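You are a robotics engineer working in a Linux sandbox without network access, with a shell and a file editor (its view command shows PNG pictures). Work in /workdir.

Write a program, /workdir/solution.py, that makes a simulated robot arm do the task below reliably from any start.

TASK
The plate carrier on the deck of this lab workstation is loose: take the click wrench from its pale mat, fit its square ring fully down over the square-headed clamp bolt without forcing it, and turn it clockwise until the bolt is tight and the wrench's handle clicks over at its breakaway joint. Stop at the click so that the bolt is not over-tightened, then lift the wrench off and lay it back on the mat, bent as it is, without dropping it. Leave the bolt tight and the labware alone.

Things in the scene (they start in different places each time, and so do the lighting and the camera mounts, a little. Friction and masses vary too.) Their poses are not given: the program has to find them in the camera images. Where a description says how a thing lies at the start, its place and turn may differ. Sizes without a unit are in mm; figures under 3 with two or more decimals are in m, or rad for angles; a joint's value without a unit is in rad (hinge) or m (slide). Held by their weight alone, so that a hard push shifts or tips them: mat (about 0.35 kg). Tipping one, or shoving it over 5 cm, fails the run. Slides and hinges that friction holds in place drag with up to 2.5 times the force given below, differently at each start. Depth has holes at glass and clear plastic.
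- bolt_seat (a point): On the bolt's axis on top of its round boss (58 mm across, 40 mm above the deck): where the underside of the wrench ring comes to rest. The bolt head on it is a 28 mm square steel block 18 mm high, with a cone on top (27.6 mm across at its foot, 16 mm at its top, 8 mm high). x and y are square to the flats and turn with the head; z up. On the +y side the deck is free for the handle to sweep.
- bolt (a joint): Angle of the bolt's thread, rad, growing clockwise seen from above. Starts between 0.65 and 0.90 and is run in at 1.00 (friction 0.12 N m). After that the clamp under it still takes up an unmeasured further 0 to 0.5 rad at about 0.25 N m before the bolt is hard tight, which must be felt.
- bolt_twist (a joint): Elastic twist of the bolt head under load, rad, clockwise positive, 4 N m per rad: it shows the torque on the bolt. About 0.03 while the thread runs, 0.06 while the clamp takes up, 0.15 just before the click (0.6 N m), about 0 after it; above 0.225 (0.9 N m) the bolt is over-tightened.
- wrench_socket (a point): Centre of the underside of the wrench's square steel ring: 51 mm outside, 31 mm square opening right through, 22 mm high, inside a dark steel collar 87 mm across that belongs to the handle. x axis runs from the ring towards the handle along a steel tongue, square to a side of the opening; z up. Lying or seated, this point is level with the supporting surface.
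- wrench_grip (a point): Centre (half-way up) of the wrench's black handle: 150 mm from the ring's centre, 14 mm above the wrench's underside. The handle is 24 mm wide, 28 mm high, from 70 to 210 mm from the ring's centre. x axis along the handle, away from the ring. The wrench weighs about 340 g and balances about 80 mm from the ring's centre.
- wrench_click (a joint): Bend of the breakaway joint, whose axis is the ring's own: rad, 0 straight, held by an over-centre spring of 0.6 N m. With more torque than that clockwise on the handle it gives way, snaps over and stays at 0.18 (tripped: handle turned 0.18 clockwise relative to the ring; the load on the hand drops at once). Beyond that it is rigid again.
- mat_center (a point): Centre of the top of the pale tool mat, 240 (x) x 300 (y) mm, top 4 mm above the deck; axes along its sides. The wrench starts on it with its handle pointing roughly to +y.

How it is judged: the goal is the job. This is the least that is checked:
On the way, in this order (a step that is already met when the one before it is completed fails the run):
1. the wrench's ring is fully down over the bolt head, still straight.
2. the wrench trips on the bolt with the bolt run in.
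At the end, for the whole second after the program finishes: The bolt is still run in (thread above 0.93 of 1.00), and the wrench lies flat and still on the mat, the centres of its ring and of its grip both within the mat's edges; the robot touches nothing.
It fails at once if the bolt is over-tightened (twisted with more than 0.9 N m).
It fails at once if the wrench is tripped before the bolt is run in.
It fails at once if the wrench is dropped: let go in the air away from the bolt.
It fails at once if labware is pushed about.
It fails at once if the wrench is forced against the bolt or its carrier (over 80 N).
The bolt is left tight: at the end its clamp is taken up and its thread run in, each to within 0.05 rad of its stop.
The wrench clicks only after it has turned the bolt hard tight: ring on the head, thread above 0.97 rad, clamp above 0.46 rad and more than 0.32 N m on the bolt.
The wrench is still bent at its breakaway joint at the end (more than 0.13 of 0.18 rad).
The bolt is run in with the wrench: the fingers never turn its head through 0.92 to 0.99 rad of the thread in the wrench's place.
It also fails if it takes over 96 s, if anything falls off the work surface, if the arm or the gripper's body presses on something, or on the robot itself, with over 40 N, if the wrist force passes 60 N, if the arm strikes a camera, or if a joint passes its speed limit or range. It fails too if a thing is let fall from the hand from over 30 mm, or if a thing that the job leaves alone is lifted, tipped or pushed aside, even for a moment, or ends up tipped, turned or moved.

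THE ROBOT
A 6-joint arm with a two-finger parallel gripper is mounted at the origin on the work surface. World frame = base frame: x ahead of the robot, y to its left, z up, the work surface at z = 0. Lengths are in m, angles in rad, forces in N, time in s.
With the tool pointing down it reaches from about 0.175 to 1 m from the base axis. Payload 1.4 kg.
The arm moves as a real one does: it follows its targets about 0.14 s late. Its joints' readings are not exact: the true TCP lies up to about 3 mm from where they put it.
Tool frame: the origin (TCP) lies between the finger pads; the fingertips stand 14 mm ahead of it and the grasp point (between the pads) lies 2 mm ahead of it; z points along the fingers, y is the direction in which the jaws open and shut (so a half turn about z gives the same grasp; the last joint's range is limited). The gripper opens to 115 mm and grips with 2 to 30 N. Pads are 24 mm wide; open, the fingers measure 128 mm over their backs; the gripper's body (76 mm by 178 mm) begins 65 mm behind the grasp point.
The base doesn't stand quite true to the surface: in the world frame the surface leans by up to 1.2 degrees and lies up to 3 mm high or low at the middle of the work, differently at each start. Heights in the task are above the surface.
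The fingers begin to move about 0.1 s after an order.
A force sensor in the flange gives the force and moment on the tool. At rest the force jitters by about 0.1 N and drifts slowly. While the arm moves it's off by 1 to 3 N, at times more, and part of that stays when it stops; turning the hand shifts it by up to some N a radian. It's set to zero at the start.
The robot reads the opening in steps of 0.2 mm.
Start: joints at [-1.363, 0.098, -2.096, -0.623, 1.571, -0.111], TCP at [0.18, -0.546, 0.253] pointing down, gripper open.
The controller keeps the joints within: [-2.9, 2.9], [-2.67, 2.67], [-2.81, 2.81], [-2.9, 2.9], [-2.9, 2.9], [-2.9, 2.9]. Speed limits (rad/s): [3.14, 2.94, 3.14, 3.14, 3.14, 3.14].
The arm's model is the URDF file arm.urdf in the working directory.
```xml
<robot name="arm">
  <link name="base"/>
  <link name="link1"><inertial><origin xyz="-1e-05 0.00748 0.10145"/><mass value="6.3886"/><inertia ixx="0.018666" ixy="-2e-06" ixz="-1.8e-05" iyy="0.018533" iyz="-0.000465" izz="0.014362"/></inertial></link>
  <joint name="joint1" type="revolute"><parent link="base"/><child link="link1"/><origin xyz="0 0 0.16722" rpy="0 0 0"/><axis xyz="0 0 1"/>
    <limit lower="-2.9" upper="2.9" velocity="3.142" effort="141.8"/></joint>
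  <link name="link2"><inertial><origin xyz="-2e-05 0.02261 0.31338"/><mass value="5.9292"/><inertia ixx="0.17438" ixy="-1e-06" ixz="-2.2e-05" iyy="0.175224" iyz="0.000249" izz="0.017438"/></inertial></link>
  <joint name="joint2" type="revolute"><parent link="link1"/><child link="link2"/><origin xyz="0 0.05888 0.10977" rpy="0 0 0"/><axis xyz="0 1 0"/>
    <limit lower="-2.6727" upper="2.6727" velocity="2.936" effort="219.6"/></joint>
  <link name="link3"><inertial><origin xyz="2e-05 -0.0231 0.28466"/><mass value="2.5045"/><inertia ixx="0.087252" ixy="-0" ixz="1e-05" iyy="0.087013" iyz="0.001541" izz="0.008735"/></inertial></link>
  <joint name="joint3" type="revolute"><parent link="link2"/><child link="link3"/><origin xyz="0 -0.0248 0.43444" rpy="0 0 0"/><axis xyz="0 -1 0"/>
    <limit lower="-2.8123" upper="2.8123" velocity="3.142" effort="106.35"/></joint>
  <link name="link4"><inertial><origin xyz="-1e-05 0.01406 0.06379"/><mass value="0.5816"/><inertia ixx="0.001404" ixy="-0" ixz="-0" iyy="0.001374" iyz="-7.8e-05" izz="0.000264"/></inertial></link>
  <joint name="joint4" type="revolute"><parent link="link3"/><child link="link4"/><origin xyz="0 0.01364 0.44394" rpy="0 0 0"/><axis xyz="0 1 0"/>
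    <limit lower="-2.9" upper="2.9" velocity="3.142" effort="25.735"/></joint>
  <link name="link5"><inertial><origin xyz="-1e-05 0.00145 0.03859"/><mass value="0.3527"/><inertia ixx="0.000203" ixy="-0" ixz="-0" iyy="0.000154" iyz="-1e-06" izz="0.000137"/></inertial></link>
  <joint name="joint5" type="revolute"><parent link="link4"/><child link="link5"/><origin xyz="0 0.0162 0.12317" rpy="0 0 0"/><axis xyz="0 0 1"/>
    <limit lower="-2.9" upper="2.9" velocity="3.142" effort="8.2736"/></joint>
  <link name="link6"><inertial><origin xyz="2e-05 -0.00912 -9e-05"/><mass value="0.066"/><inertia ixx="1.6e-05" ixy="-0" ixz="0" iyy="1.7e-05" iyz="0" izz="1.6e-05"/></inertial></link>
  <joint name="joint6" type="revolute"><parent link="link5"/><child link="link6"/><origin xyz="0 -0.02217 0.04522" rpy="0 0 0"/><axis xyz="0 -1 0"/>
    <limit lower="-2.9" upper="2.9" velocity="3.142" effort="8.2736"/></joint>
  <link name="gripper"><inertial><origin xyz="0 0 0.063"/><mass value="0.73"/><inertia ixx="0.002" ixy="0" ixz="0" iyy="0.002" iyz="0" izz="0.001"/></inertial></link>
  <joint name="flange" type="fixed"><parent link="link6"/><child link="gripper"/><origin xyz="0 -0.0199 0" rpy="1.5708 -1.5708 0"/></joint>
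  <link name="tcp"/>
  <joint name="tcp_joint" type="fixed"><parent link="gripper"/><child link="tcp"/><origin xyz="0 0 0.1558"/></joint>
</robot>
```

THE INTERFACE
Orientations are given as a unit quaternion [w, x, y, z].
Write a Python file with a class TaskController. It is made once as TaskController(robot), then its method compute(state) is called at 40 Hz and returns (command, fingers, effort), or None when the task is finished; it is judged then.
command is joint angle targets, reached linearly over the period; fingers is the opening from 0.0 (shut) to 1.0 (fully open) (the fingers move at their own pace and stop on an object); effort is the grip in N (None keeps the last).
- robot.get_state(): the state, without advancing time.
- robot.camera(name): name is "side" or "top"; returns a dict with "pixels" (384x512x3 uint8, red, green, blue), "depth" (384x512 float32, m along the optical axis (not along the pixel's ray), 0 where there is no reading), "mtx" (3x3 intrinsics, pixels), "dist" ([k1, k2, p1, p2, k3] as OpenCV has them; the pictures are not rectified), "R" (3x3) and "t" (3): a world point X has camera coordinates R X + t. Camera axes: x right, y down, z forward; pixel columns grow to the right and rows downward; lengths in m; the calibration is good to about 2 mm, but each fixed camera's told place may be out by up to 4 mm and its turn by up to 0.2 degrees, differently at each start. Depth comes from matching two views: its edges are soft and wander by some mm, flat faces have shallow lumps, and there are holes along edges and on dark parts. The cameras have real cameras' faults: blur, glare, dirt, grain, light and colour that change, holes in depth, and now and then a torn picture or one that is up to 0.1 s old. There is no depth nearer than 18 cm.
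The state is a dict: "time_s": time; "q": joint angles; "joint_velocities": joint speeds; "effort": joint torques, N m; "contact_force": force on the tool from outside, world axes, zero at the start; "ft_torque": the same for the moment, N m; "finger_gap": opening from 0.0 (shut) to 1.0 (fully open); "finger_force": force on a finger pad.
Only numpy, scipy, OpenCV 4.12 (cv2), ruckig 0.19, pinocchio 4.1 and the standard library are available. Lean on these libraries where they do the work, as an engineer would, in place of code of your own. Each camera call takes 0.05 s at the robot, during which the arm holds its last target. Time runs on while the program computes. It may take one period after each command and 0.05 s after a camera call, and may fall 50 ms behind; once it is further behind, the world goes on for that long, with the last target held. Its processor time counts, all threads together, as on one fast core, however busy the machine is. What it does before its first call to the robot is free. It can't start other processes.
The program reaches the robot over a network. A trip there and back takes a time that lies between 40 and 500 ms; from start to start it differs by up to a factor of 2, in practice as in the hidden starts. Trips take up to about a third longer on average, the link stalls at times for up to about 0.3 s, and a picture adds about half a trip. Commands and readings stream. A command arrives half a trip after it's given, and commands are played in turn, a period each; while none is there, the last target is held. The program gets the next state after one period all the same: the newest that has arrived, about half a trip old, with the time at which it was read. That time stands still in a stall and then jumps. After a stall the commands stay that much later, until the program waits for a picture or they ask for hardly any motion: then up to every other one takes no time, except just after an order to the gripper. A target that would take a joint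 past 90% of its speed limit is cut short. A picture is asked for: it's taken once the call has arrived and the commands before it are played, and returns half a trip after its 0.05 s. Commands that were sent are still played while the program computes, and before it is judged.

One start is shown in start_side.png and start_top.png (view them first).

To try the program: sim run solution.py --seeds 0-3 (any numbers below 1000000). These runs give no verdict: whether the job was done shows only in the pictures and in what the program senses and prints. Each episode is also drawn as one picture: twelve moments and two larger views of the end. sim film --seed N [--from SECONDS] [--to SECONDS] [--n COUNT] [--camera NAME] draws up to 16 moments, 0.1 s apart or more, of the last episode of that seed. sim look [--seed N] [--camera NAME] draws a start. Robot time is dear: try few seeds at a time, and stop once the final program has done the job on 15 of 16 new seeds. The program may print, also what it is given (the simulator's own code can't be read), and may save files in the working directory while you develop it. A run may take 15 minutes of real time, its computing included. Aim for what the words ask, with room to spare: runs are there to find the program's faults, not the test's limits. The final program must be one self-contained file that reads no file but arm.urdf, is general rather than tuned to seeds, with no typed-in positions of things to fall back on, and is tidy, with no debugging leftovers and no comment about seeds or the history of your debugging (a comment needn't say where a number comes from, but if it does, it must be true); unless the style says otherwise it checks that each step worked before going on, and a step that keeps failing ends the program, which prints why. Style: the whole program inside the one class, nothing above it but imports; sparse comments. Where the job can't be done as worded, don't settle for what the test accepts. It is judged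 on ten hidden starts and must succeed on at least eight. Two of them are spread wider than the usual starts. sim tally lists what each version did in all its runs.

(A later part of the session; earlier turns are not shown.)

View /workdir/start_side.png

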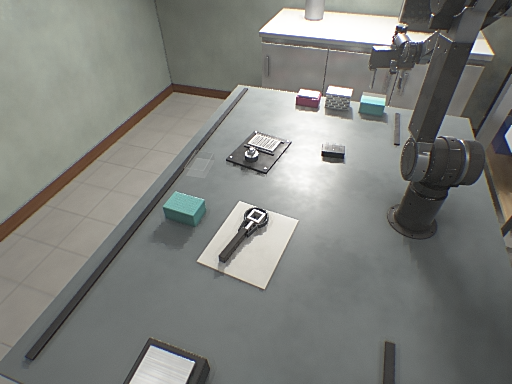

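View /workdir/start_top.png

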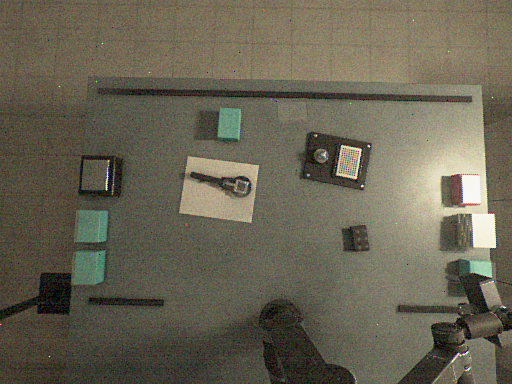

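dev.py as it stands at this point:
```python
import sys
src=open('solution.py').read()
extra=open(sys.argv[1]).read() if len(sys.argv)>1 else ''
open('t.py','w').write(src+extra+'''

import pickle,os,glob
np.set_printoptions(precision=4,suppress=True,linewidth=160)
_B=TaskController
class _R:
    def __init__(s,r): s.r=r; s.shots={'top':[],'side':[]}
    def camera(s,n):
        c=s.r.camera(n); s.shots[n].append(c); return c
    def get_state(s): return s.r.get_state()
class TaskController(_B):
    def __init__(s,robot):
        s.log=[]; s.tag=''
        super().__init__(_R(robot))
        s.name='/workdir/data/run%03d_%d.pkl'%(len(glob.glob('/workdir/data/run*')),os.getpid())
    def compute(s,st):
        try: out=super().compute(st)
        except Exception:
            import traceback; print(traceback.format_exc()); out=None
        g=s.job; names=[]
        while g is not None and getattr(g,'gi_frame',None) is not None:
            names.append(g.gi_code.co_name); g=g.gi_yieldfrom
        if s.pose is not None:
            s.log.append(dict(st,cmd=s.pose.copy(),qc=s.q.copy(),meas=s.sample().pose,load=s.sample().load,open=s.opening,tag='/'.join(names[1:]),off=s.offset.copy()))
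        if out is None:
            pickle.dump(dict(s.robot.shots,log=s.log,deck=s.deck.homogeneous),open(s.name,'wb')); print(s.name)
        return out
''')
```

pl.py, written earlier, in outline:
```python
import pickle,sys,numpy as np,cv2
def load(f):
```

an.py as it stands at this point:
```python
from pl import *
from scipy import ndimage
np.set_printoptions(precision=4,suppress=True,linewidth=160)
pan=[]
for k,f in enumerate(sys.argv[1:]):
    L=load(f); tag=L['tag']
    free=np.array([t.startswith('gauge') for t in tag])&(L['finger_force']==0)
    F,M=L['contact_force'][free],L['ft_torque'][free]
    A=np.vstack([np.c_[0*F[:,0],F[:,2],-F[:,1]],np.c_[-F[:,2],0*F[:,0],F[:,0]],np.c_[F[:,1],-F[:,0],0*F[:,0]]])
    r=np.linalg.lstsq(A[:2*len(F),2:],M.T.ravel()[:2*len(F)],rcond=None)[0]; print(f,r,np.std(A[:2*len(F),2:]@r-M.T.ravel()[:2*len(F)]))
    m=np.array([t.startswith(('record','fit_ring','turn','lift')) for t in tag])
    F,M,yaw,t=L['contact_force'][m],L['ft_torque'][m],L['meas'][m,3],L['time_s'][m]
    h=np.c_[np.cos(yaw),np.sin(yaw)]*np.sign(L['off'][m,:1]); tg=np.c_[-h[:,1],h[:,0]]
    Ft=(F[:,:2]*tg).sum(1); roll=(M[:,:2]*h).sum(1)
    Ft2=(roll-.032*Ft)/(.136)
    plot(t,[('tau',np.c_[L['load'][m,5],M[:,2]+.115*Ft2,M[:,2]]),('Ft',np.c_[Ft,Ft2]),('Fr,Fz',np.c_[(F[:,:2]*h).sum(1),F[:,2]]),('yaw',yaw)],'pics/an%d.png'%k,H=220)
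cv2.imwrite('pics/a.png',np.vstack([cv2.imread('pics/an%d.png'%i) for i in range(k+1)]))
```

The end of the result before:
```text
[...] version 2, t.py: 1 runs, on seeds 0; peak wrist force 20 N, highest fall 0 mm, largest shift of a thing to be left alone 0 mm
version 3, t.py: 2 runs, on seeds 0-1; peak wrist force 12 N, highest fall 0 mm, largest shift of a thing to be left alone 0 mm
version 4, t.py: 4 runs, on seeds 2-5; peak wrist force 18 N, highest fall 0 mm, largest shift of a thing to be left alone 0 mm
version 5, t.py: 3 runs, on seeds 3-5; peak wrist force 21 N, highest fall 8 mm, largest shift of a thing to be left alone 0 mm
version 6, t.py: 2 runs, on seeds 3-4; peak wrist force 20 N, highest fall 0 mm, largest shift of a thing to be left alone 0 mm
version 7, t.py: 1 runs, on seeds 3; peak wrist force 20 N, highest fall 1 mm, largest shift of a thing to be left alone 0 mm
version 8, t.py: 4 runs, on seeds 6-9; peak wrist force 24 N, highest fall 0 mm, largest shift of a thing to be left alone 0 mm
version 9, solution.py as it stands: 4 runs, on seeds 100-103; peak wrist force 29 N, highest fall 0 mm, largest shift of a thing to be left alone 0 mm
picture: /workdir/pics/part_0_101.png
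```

```bash
cd /workdir; sim run solution.py --seeds 104-109
```

```text
seed 104: ran (74.32 s, 0.95 s of it while the program computed)
  peaks (forces smoothed over 0.04 s; joint_speed as a share of its limit): {'wrist_N': 11.87, 'joint_speed': 0.4}
  printed:
    Clicked at 0.78 N m after turning 0.70 rad.
    The wrench is laid back on its mat.
seed 105: ran (75.32 s, 0.98 s of it while the program computed)
  peaks (forces smoothed over 0.04 s; joint_speed as a share of its limit): {'wrist_N': 15.6, 'joint_speed': 0.44}
  printed:
    Clicked at 0.62 N m after turning 0.87 rad.
    The wrench is laid back on its mat.
seed 106: ran (76.38 s, 0.56 s of it while the program computed)
  peaks (forces smoothed over 0.04 s; joint_speed as a share of its limit): {'wrist_N': 11.7, 'joint_speed': 0.44}
  printed:
    Stopped at 74.9 s: the wrench does not click at its set torque
seed 107: ran (76.3 s, 0.93 s of it while the program computed)
  peaks (forces smoothed over 0.04 s; joint_speed as a share of its limit): {'wrist_N': 14.32, 'joint_speed': 0.69}
  printed:
    Clicked at 0.63 N m after turning 0.97 rad.
    The wrench is laid back on its mat.
seed 108: ran (69.53 s, 0.85 s of it while the program computed)
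  peaks (forces smoothed over 0.04 s; joint_speed as a share of its limit): {'wrist_N': 15.5, 'joint_speed': 0.43}
  printed:
    Clicked at 0.62 N m after turning 0.66 rad.
    The wrench is laid back on its mat.
seed 109: ran (69.34 s, 0.92 s of it while the program computed)
  peaks (forces smoothed over 0.04 s; joint_speed as a share of its limit): {'wrist_N': 10.66, 'joint_speed': 0.44}
  printed:
    Clicked at 0.78 N m after turning 0.59 rad.
    The wrench is laid back on its mat.
seed 104 drawn, picture: /workdir/pics/film_31_104.png
seed 105 drawn, picture: /workdir/pics/film_31_105.png
seed 106 drawn, picture: /workdir/pics/film_31_106.png
seed 107 drawn, picture: /workdir/pics/film_31_107.png
seed 108 drawn, picture: /workdir/pics/film_31_108.png
seed 109 drawn, picture: /workdir/pics/film_31_109.png
6 run
```

```bash
cd /workdir; python dev.py && sim run t.py --seeds 106 && sim run t.py --seeds 109
cat > an.py <<'E'
from pl import *
for k,f in enumerate(sys.argv[1:]):
    L=load(f); tag=L['tag']
    m=np.array([any(x in t for x in ('record','fit_ring','turn_to','lift')) for t in tag])
    F,M,yaw,t=L['contact_force'][m],L['ft_torque'][m],L['meas'][m,3],L['time_s'][m]
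    h=np.c_[np.cos(yaw),np.sin(yaw)]*np.sign(L['off'][m,:1]); tg=np.c_[-h[:,1],h[:,0]]
    Ft=(F[:,:2]*tg).sum(1); roll=(M[:,:2]*h).sum(1)
    plot(t,[('tau moment, force, Mz',np.c_[L['load'][m,3],M[:,2]+.115*Ft,M[:,2]]),('Ft, roll/.168',np.c_[Ft,roll/.168]),('Fr,Fz',np.c_[(F[:,:2]*h).sum(1),F[:,2]]),('yaw',yaw)],'pics/an%d.png'%k,H=220)
cv2.imwrite('pics/a.png',np.vstack([cv2.imread('pics/an%d.png'%i) for i in range(k+1)]))
E
python an.py $(ls -t data/run* | head -2 | tac)
```

View /workdir/pics/a.png

```text
seed 106: ran (76.38 s, 0.63 s of it while the program computed)
  peaks (forces smoothed over 0.04 s; joint_speed as a share of its limit): {'wrist_N': 11.7, 'joint_speed': 0.44}
  printed:
    Stopped at 74.9 s: the wrench does not click at its set torque
    /workdir/data/run016_29526.pkl
seed 106 drawn, picture: /workdir/pics/film_32_106.png
1 run
seed 109: ran (69.34 s, 0.92 s of it while the program computed)
  peaks (forces smoothed over 0.04 s; joint_speed as a share of its limit): {'wrist_N': 10.66, 'joint_speed': 0.44}
  printed:
    Clicked at 0.78 N m after turning 0.59 rad.
    The wrench is laid back on its mat.
    /workdir/data/run017_29536.pkl
seed 109 drawn, picture: /workdir/pics/film_33_109.png
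1 run
```

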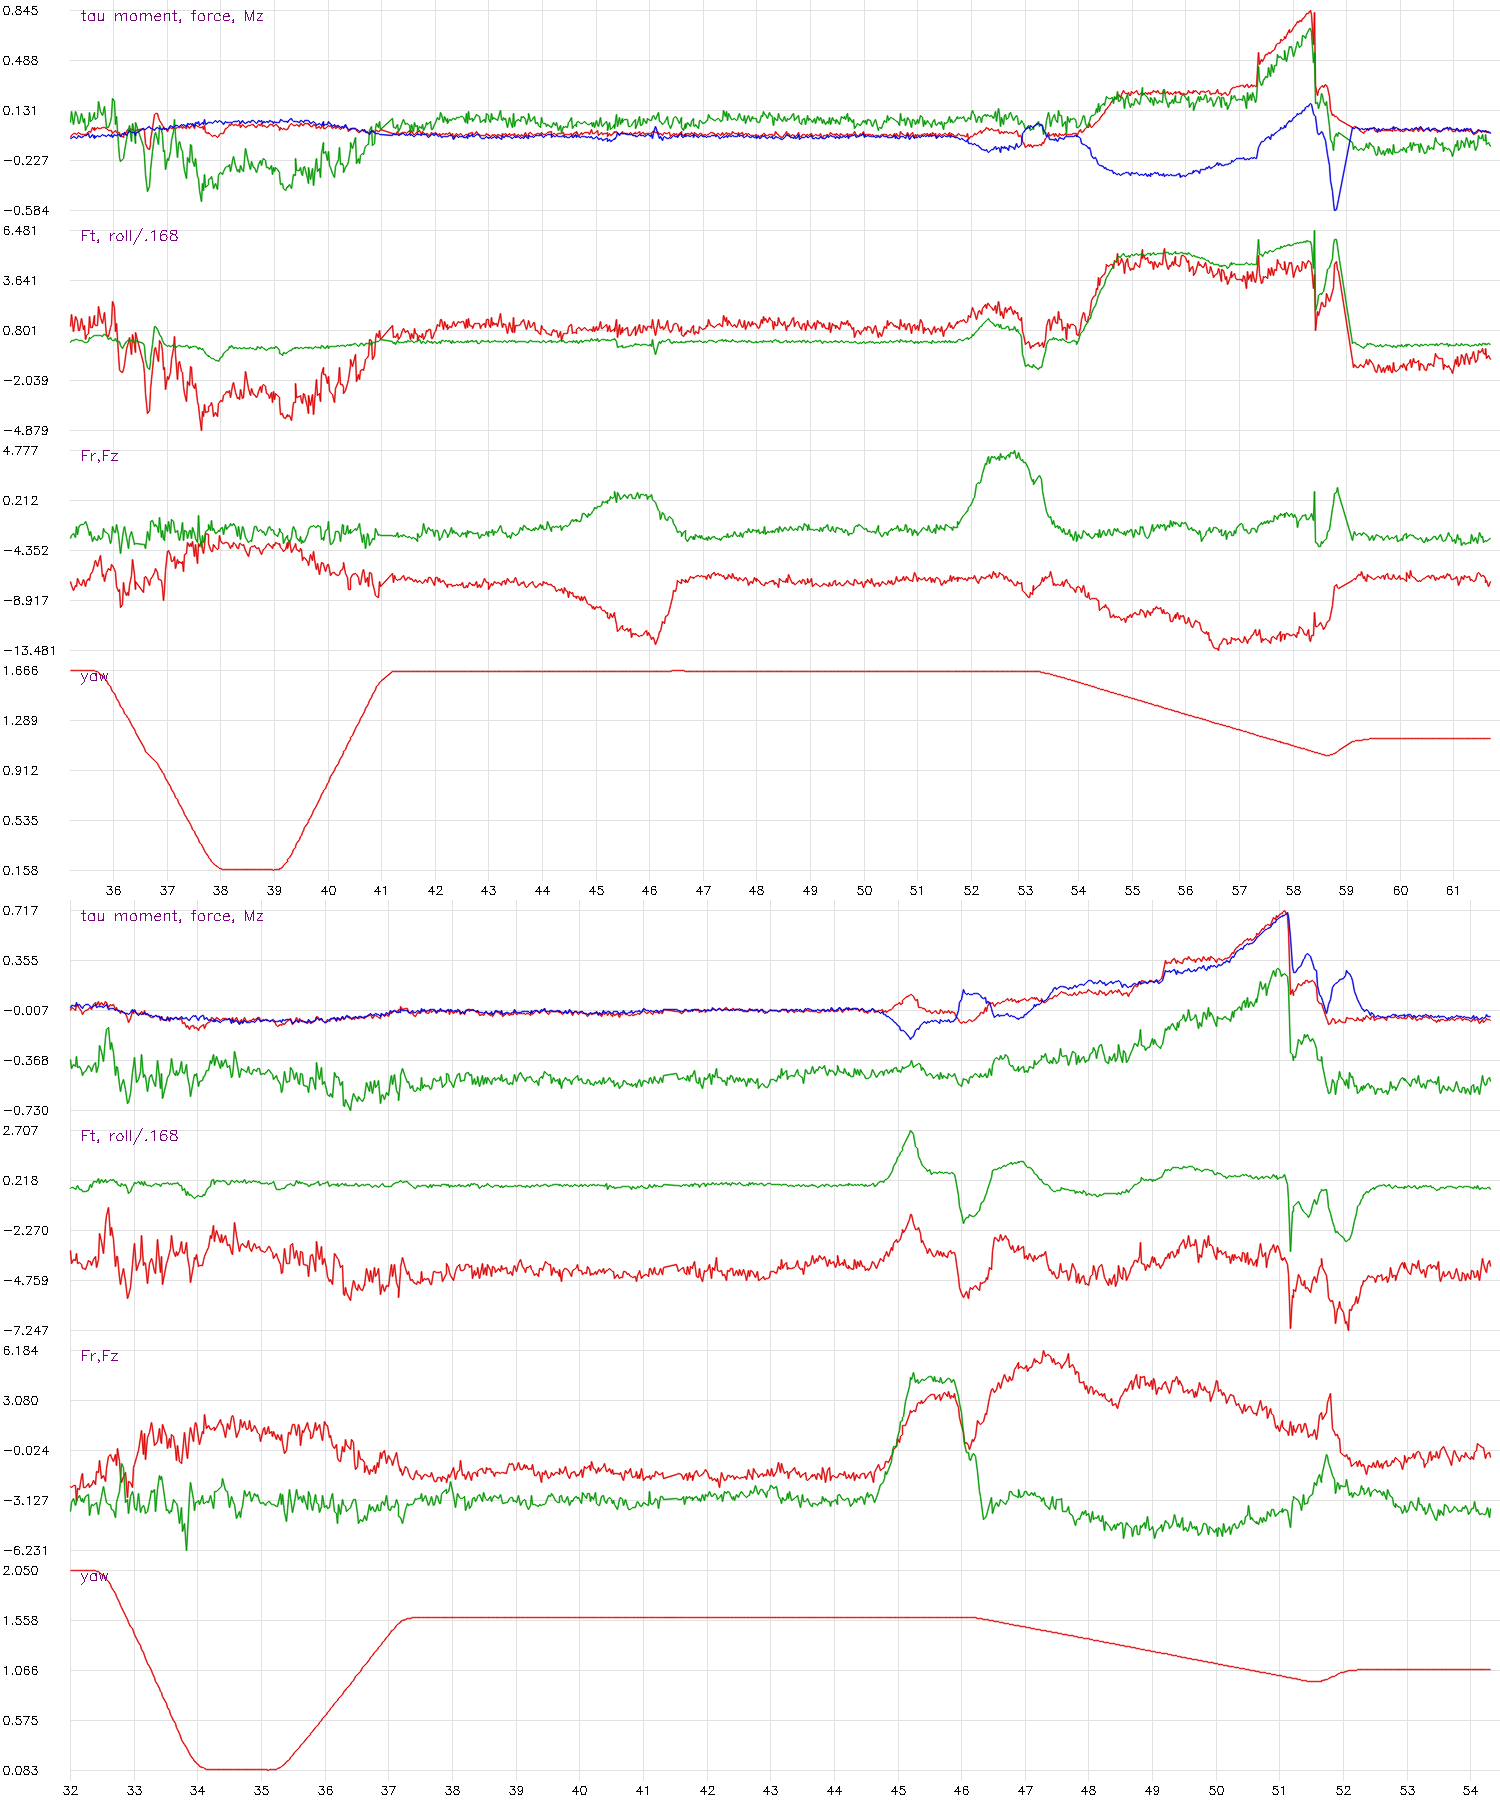

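```bash
cd /workdir; cat > an4.py <<'E'
from pl import *
import glob
for k,f in enumerate(sys.argv[1:]):
    L=load(f); tag=L['tag']
    m=np.array(['turn_to' in t for t in tag]); m[np.argmax(m)-40:np.argmax(m)]=True; j=np.nonzero(m)[0][-1]; m[j:j+40]=True
    F,M,yaw,t=L['contact_force'][m],L['ft_torque'][m],L['meas'][m,3],L['time_s'][m]
    h=np.c_[np.cos(yaw),np.sin(yaw)]*np.sign(L['off'][m,:1]); tg=np.c_[-h[:,1],h[:,0]]
    e=(L['meas'][m,:3]-L['cmd'][m][30,:3])*1e3; c=(L['cmd'][m,:3]-L['cmd'][m][30,:3])*1e3
    plot(t,[('tau, Mz',np.c_[L['load'][m,3],M[:,2]]),('roll,pitch',np.c_[(M[:,:2]*h).sum(1),(M[:,:2]*tg).sum(1)]),('meas xyz, cmd z',np.c_[e,c[:,2]]),('yaw+.12t',yaw+.12*t-(yaw+.12*t)[80]),('ff',L['finger_force'][m])],'pics/an%d.png'%k,H=170)
cv2.imwrite('pics/a.png',np.vstack([cv2.imread('pics/an%d.png'%i) for i in range(k+1)]))
fs=sorted(glob.glob('data/run003*')+glob.glob('data/run012*')+glob.glob('data/run01[67]*')); ims=[]
for f in fs:
    L=load(f); m=np.array(['turn_to' in t for t in L['tag']]); j=np.nonzero(m)[0][-1]; m[j:j+30]=True
    plot(L['time_s'][m],[(f,L['load'][m,3])],'pics/t.png',W=750,H=200); ims.append(cv2.imread('pics/t.png'))
cv2.imwrite('pics/b.png',np.vstack([np.hstack(ims[i:i+2]) for i in range(0,10,2)]))
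E
python an4.py data/run016* data/run017*
```

View /workdir/pics/a.png

View /workdir/pics/b.png

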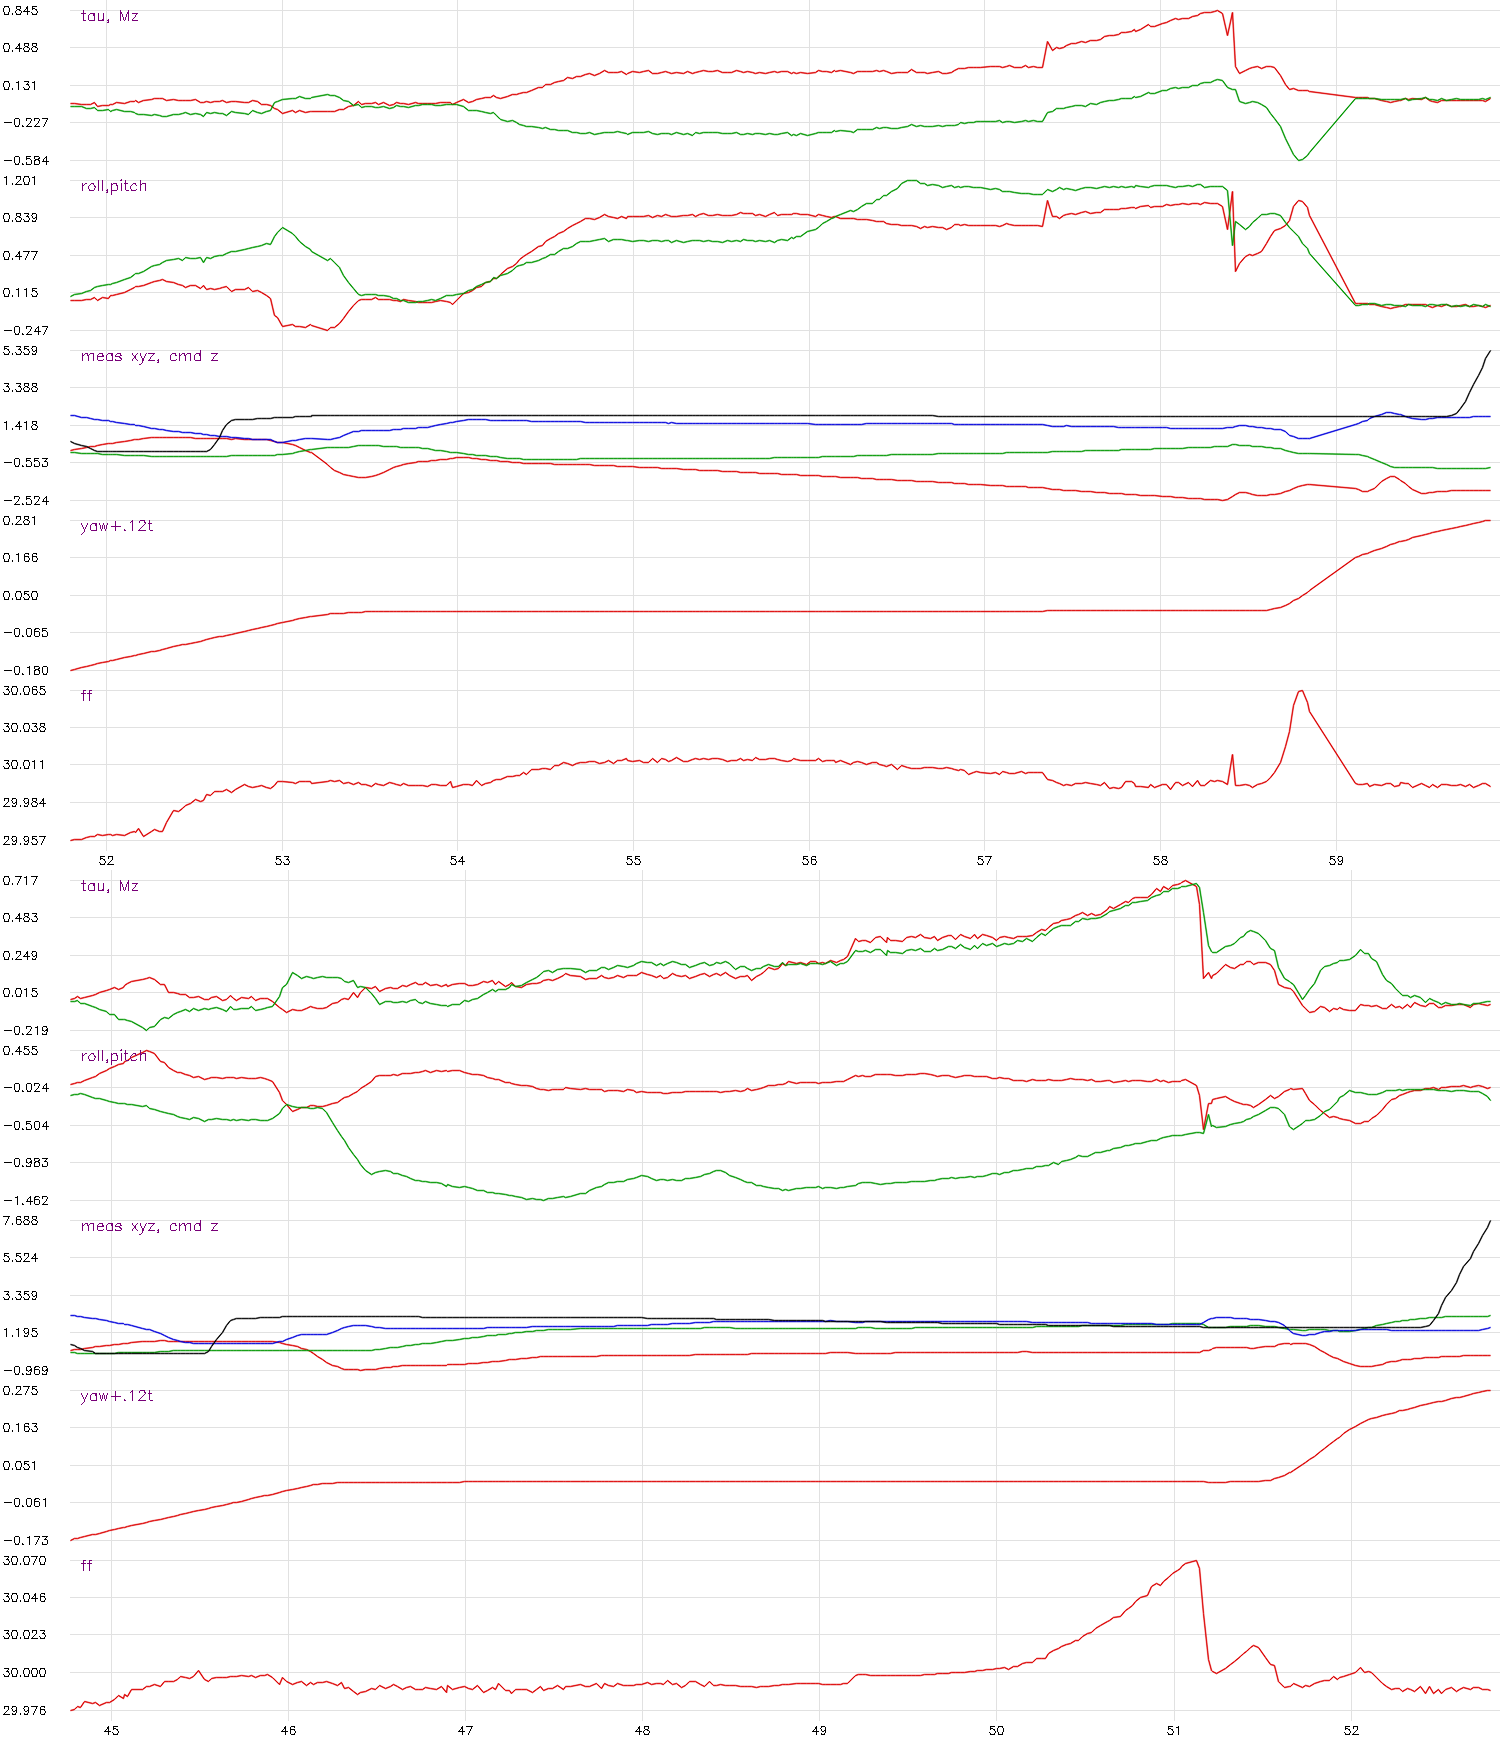

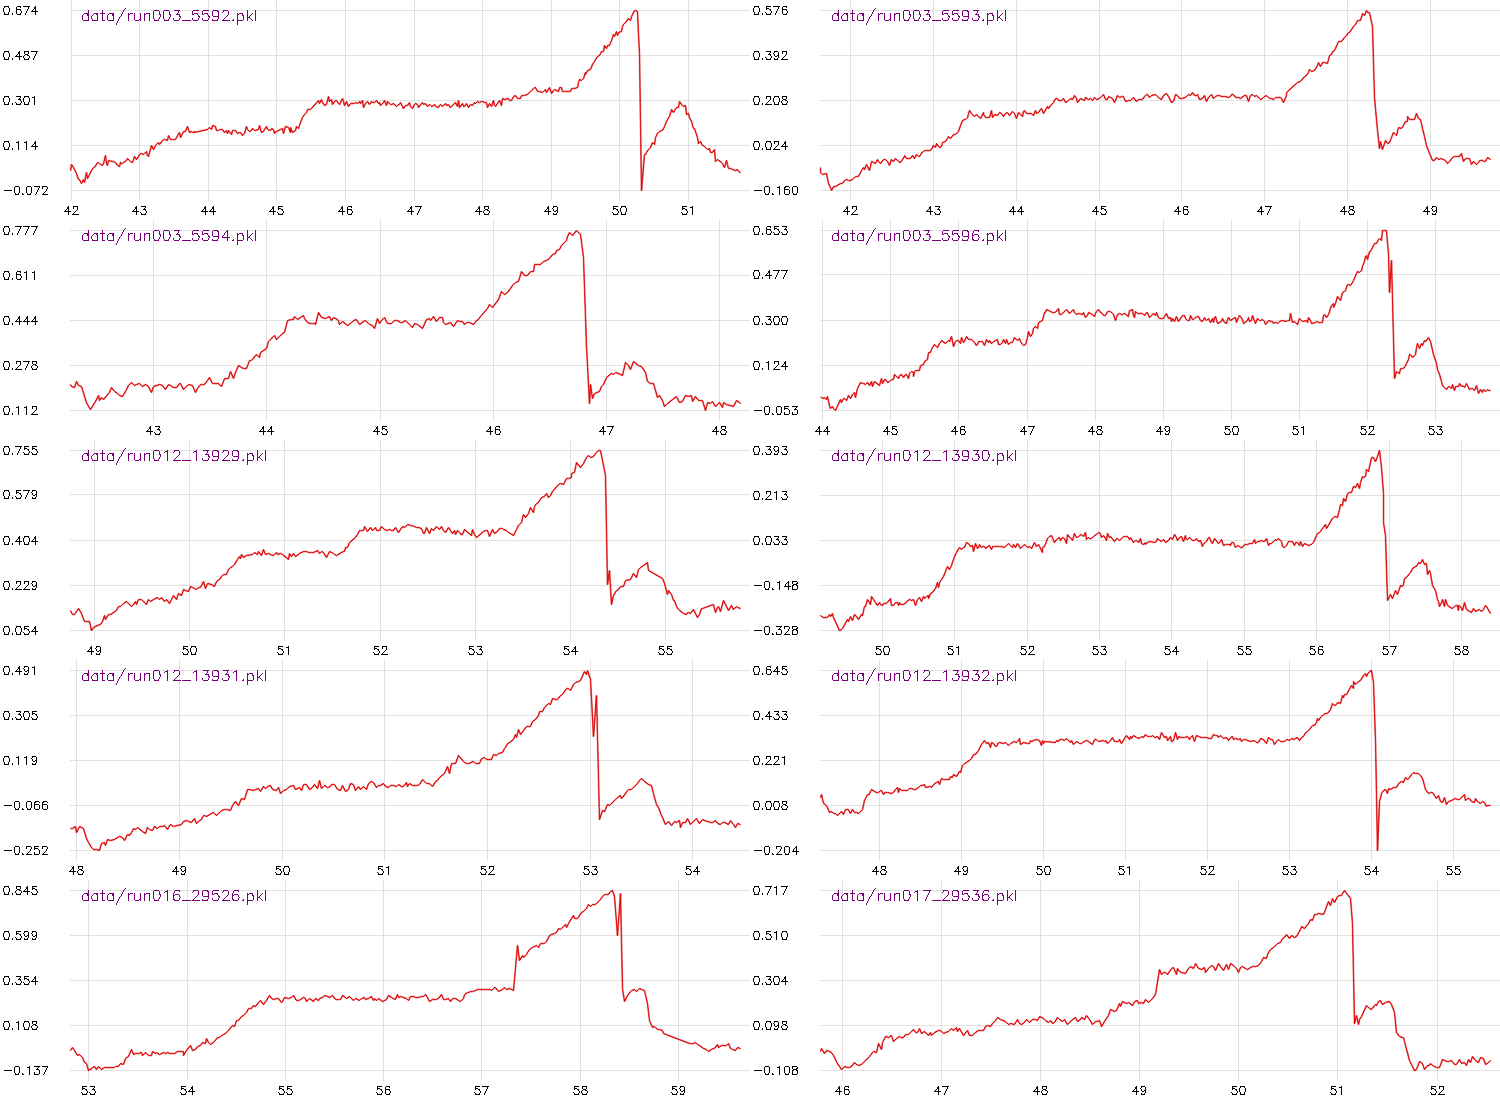

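```bash
cd /workdir; sim tally | tail -3; sim film --seed 106 --from 53 --to 60 --n 4 --camera top; sim film --seed 106 --from 53 --to 60 --n 4 --camera side
```

View /workdir/pics/film_32_106.png

```text
version 8, t.py: 4 runs, on seeds 6-9; peak wrist force 24 N, highest fall 0 mm, largest shift of a thing to be left alone 0 mm
version 9, solution.py as it stands: 10 runs, on seeds 100-109; peak wrist force 29 N, highest fall 0 mm, largest shift of a thing to be left alone 58 mm
version 10, t.py: 2 runs, on seeds 106,109; peak wrist force 12 N, highest fall 0 mm, largest shift of a thing to be left alone 58 mm
picture: /workdir/pics/part_1_106.png
picture: /workdir/pics/part_2_106.png
```

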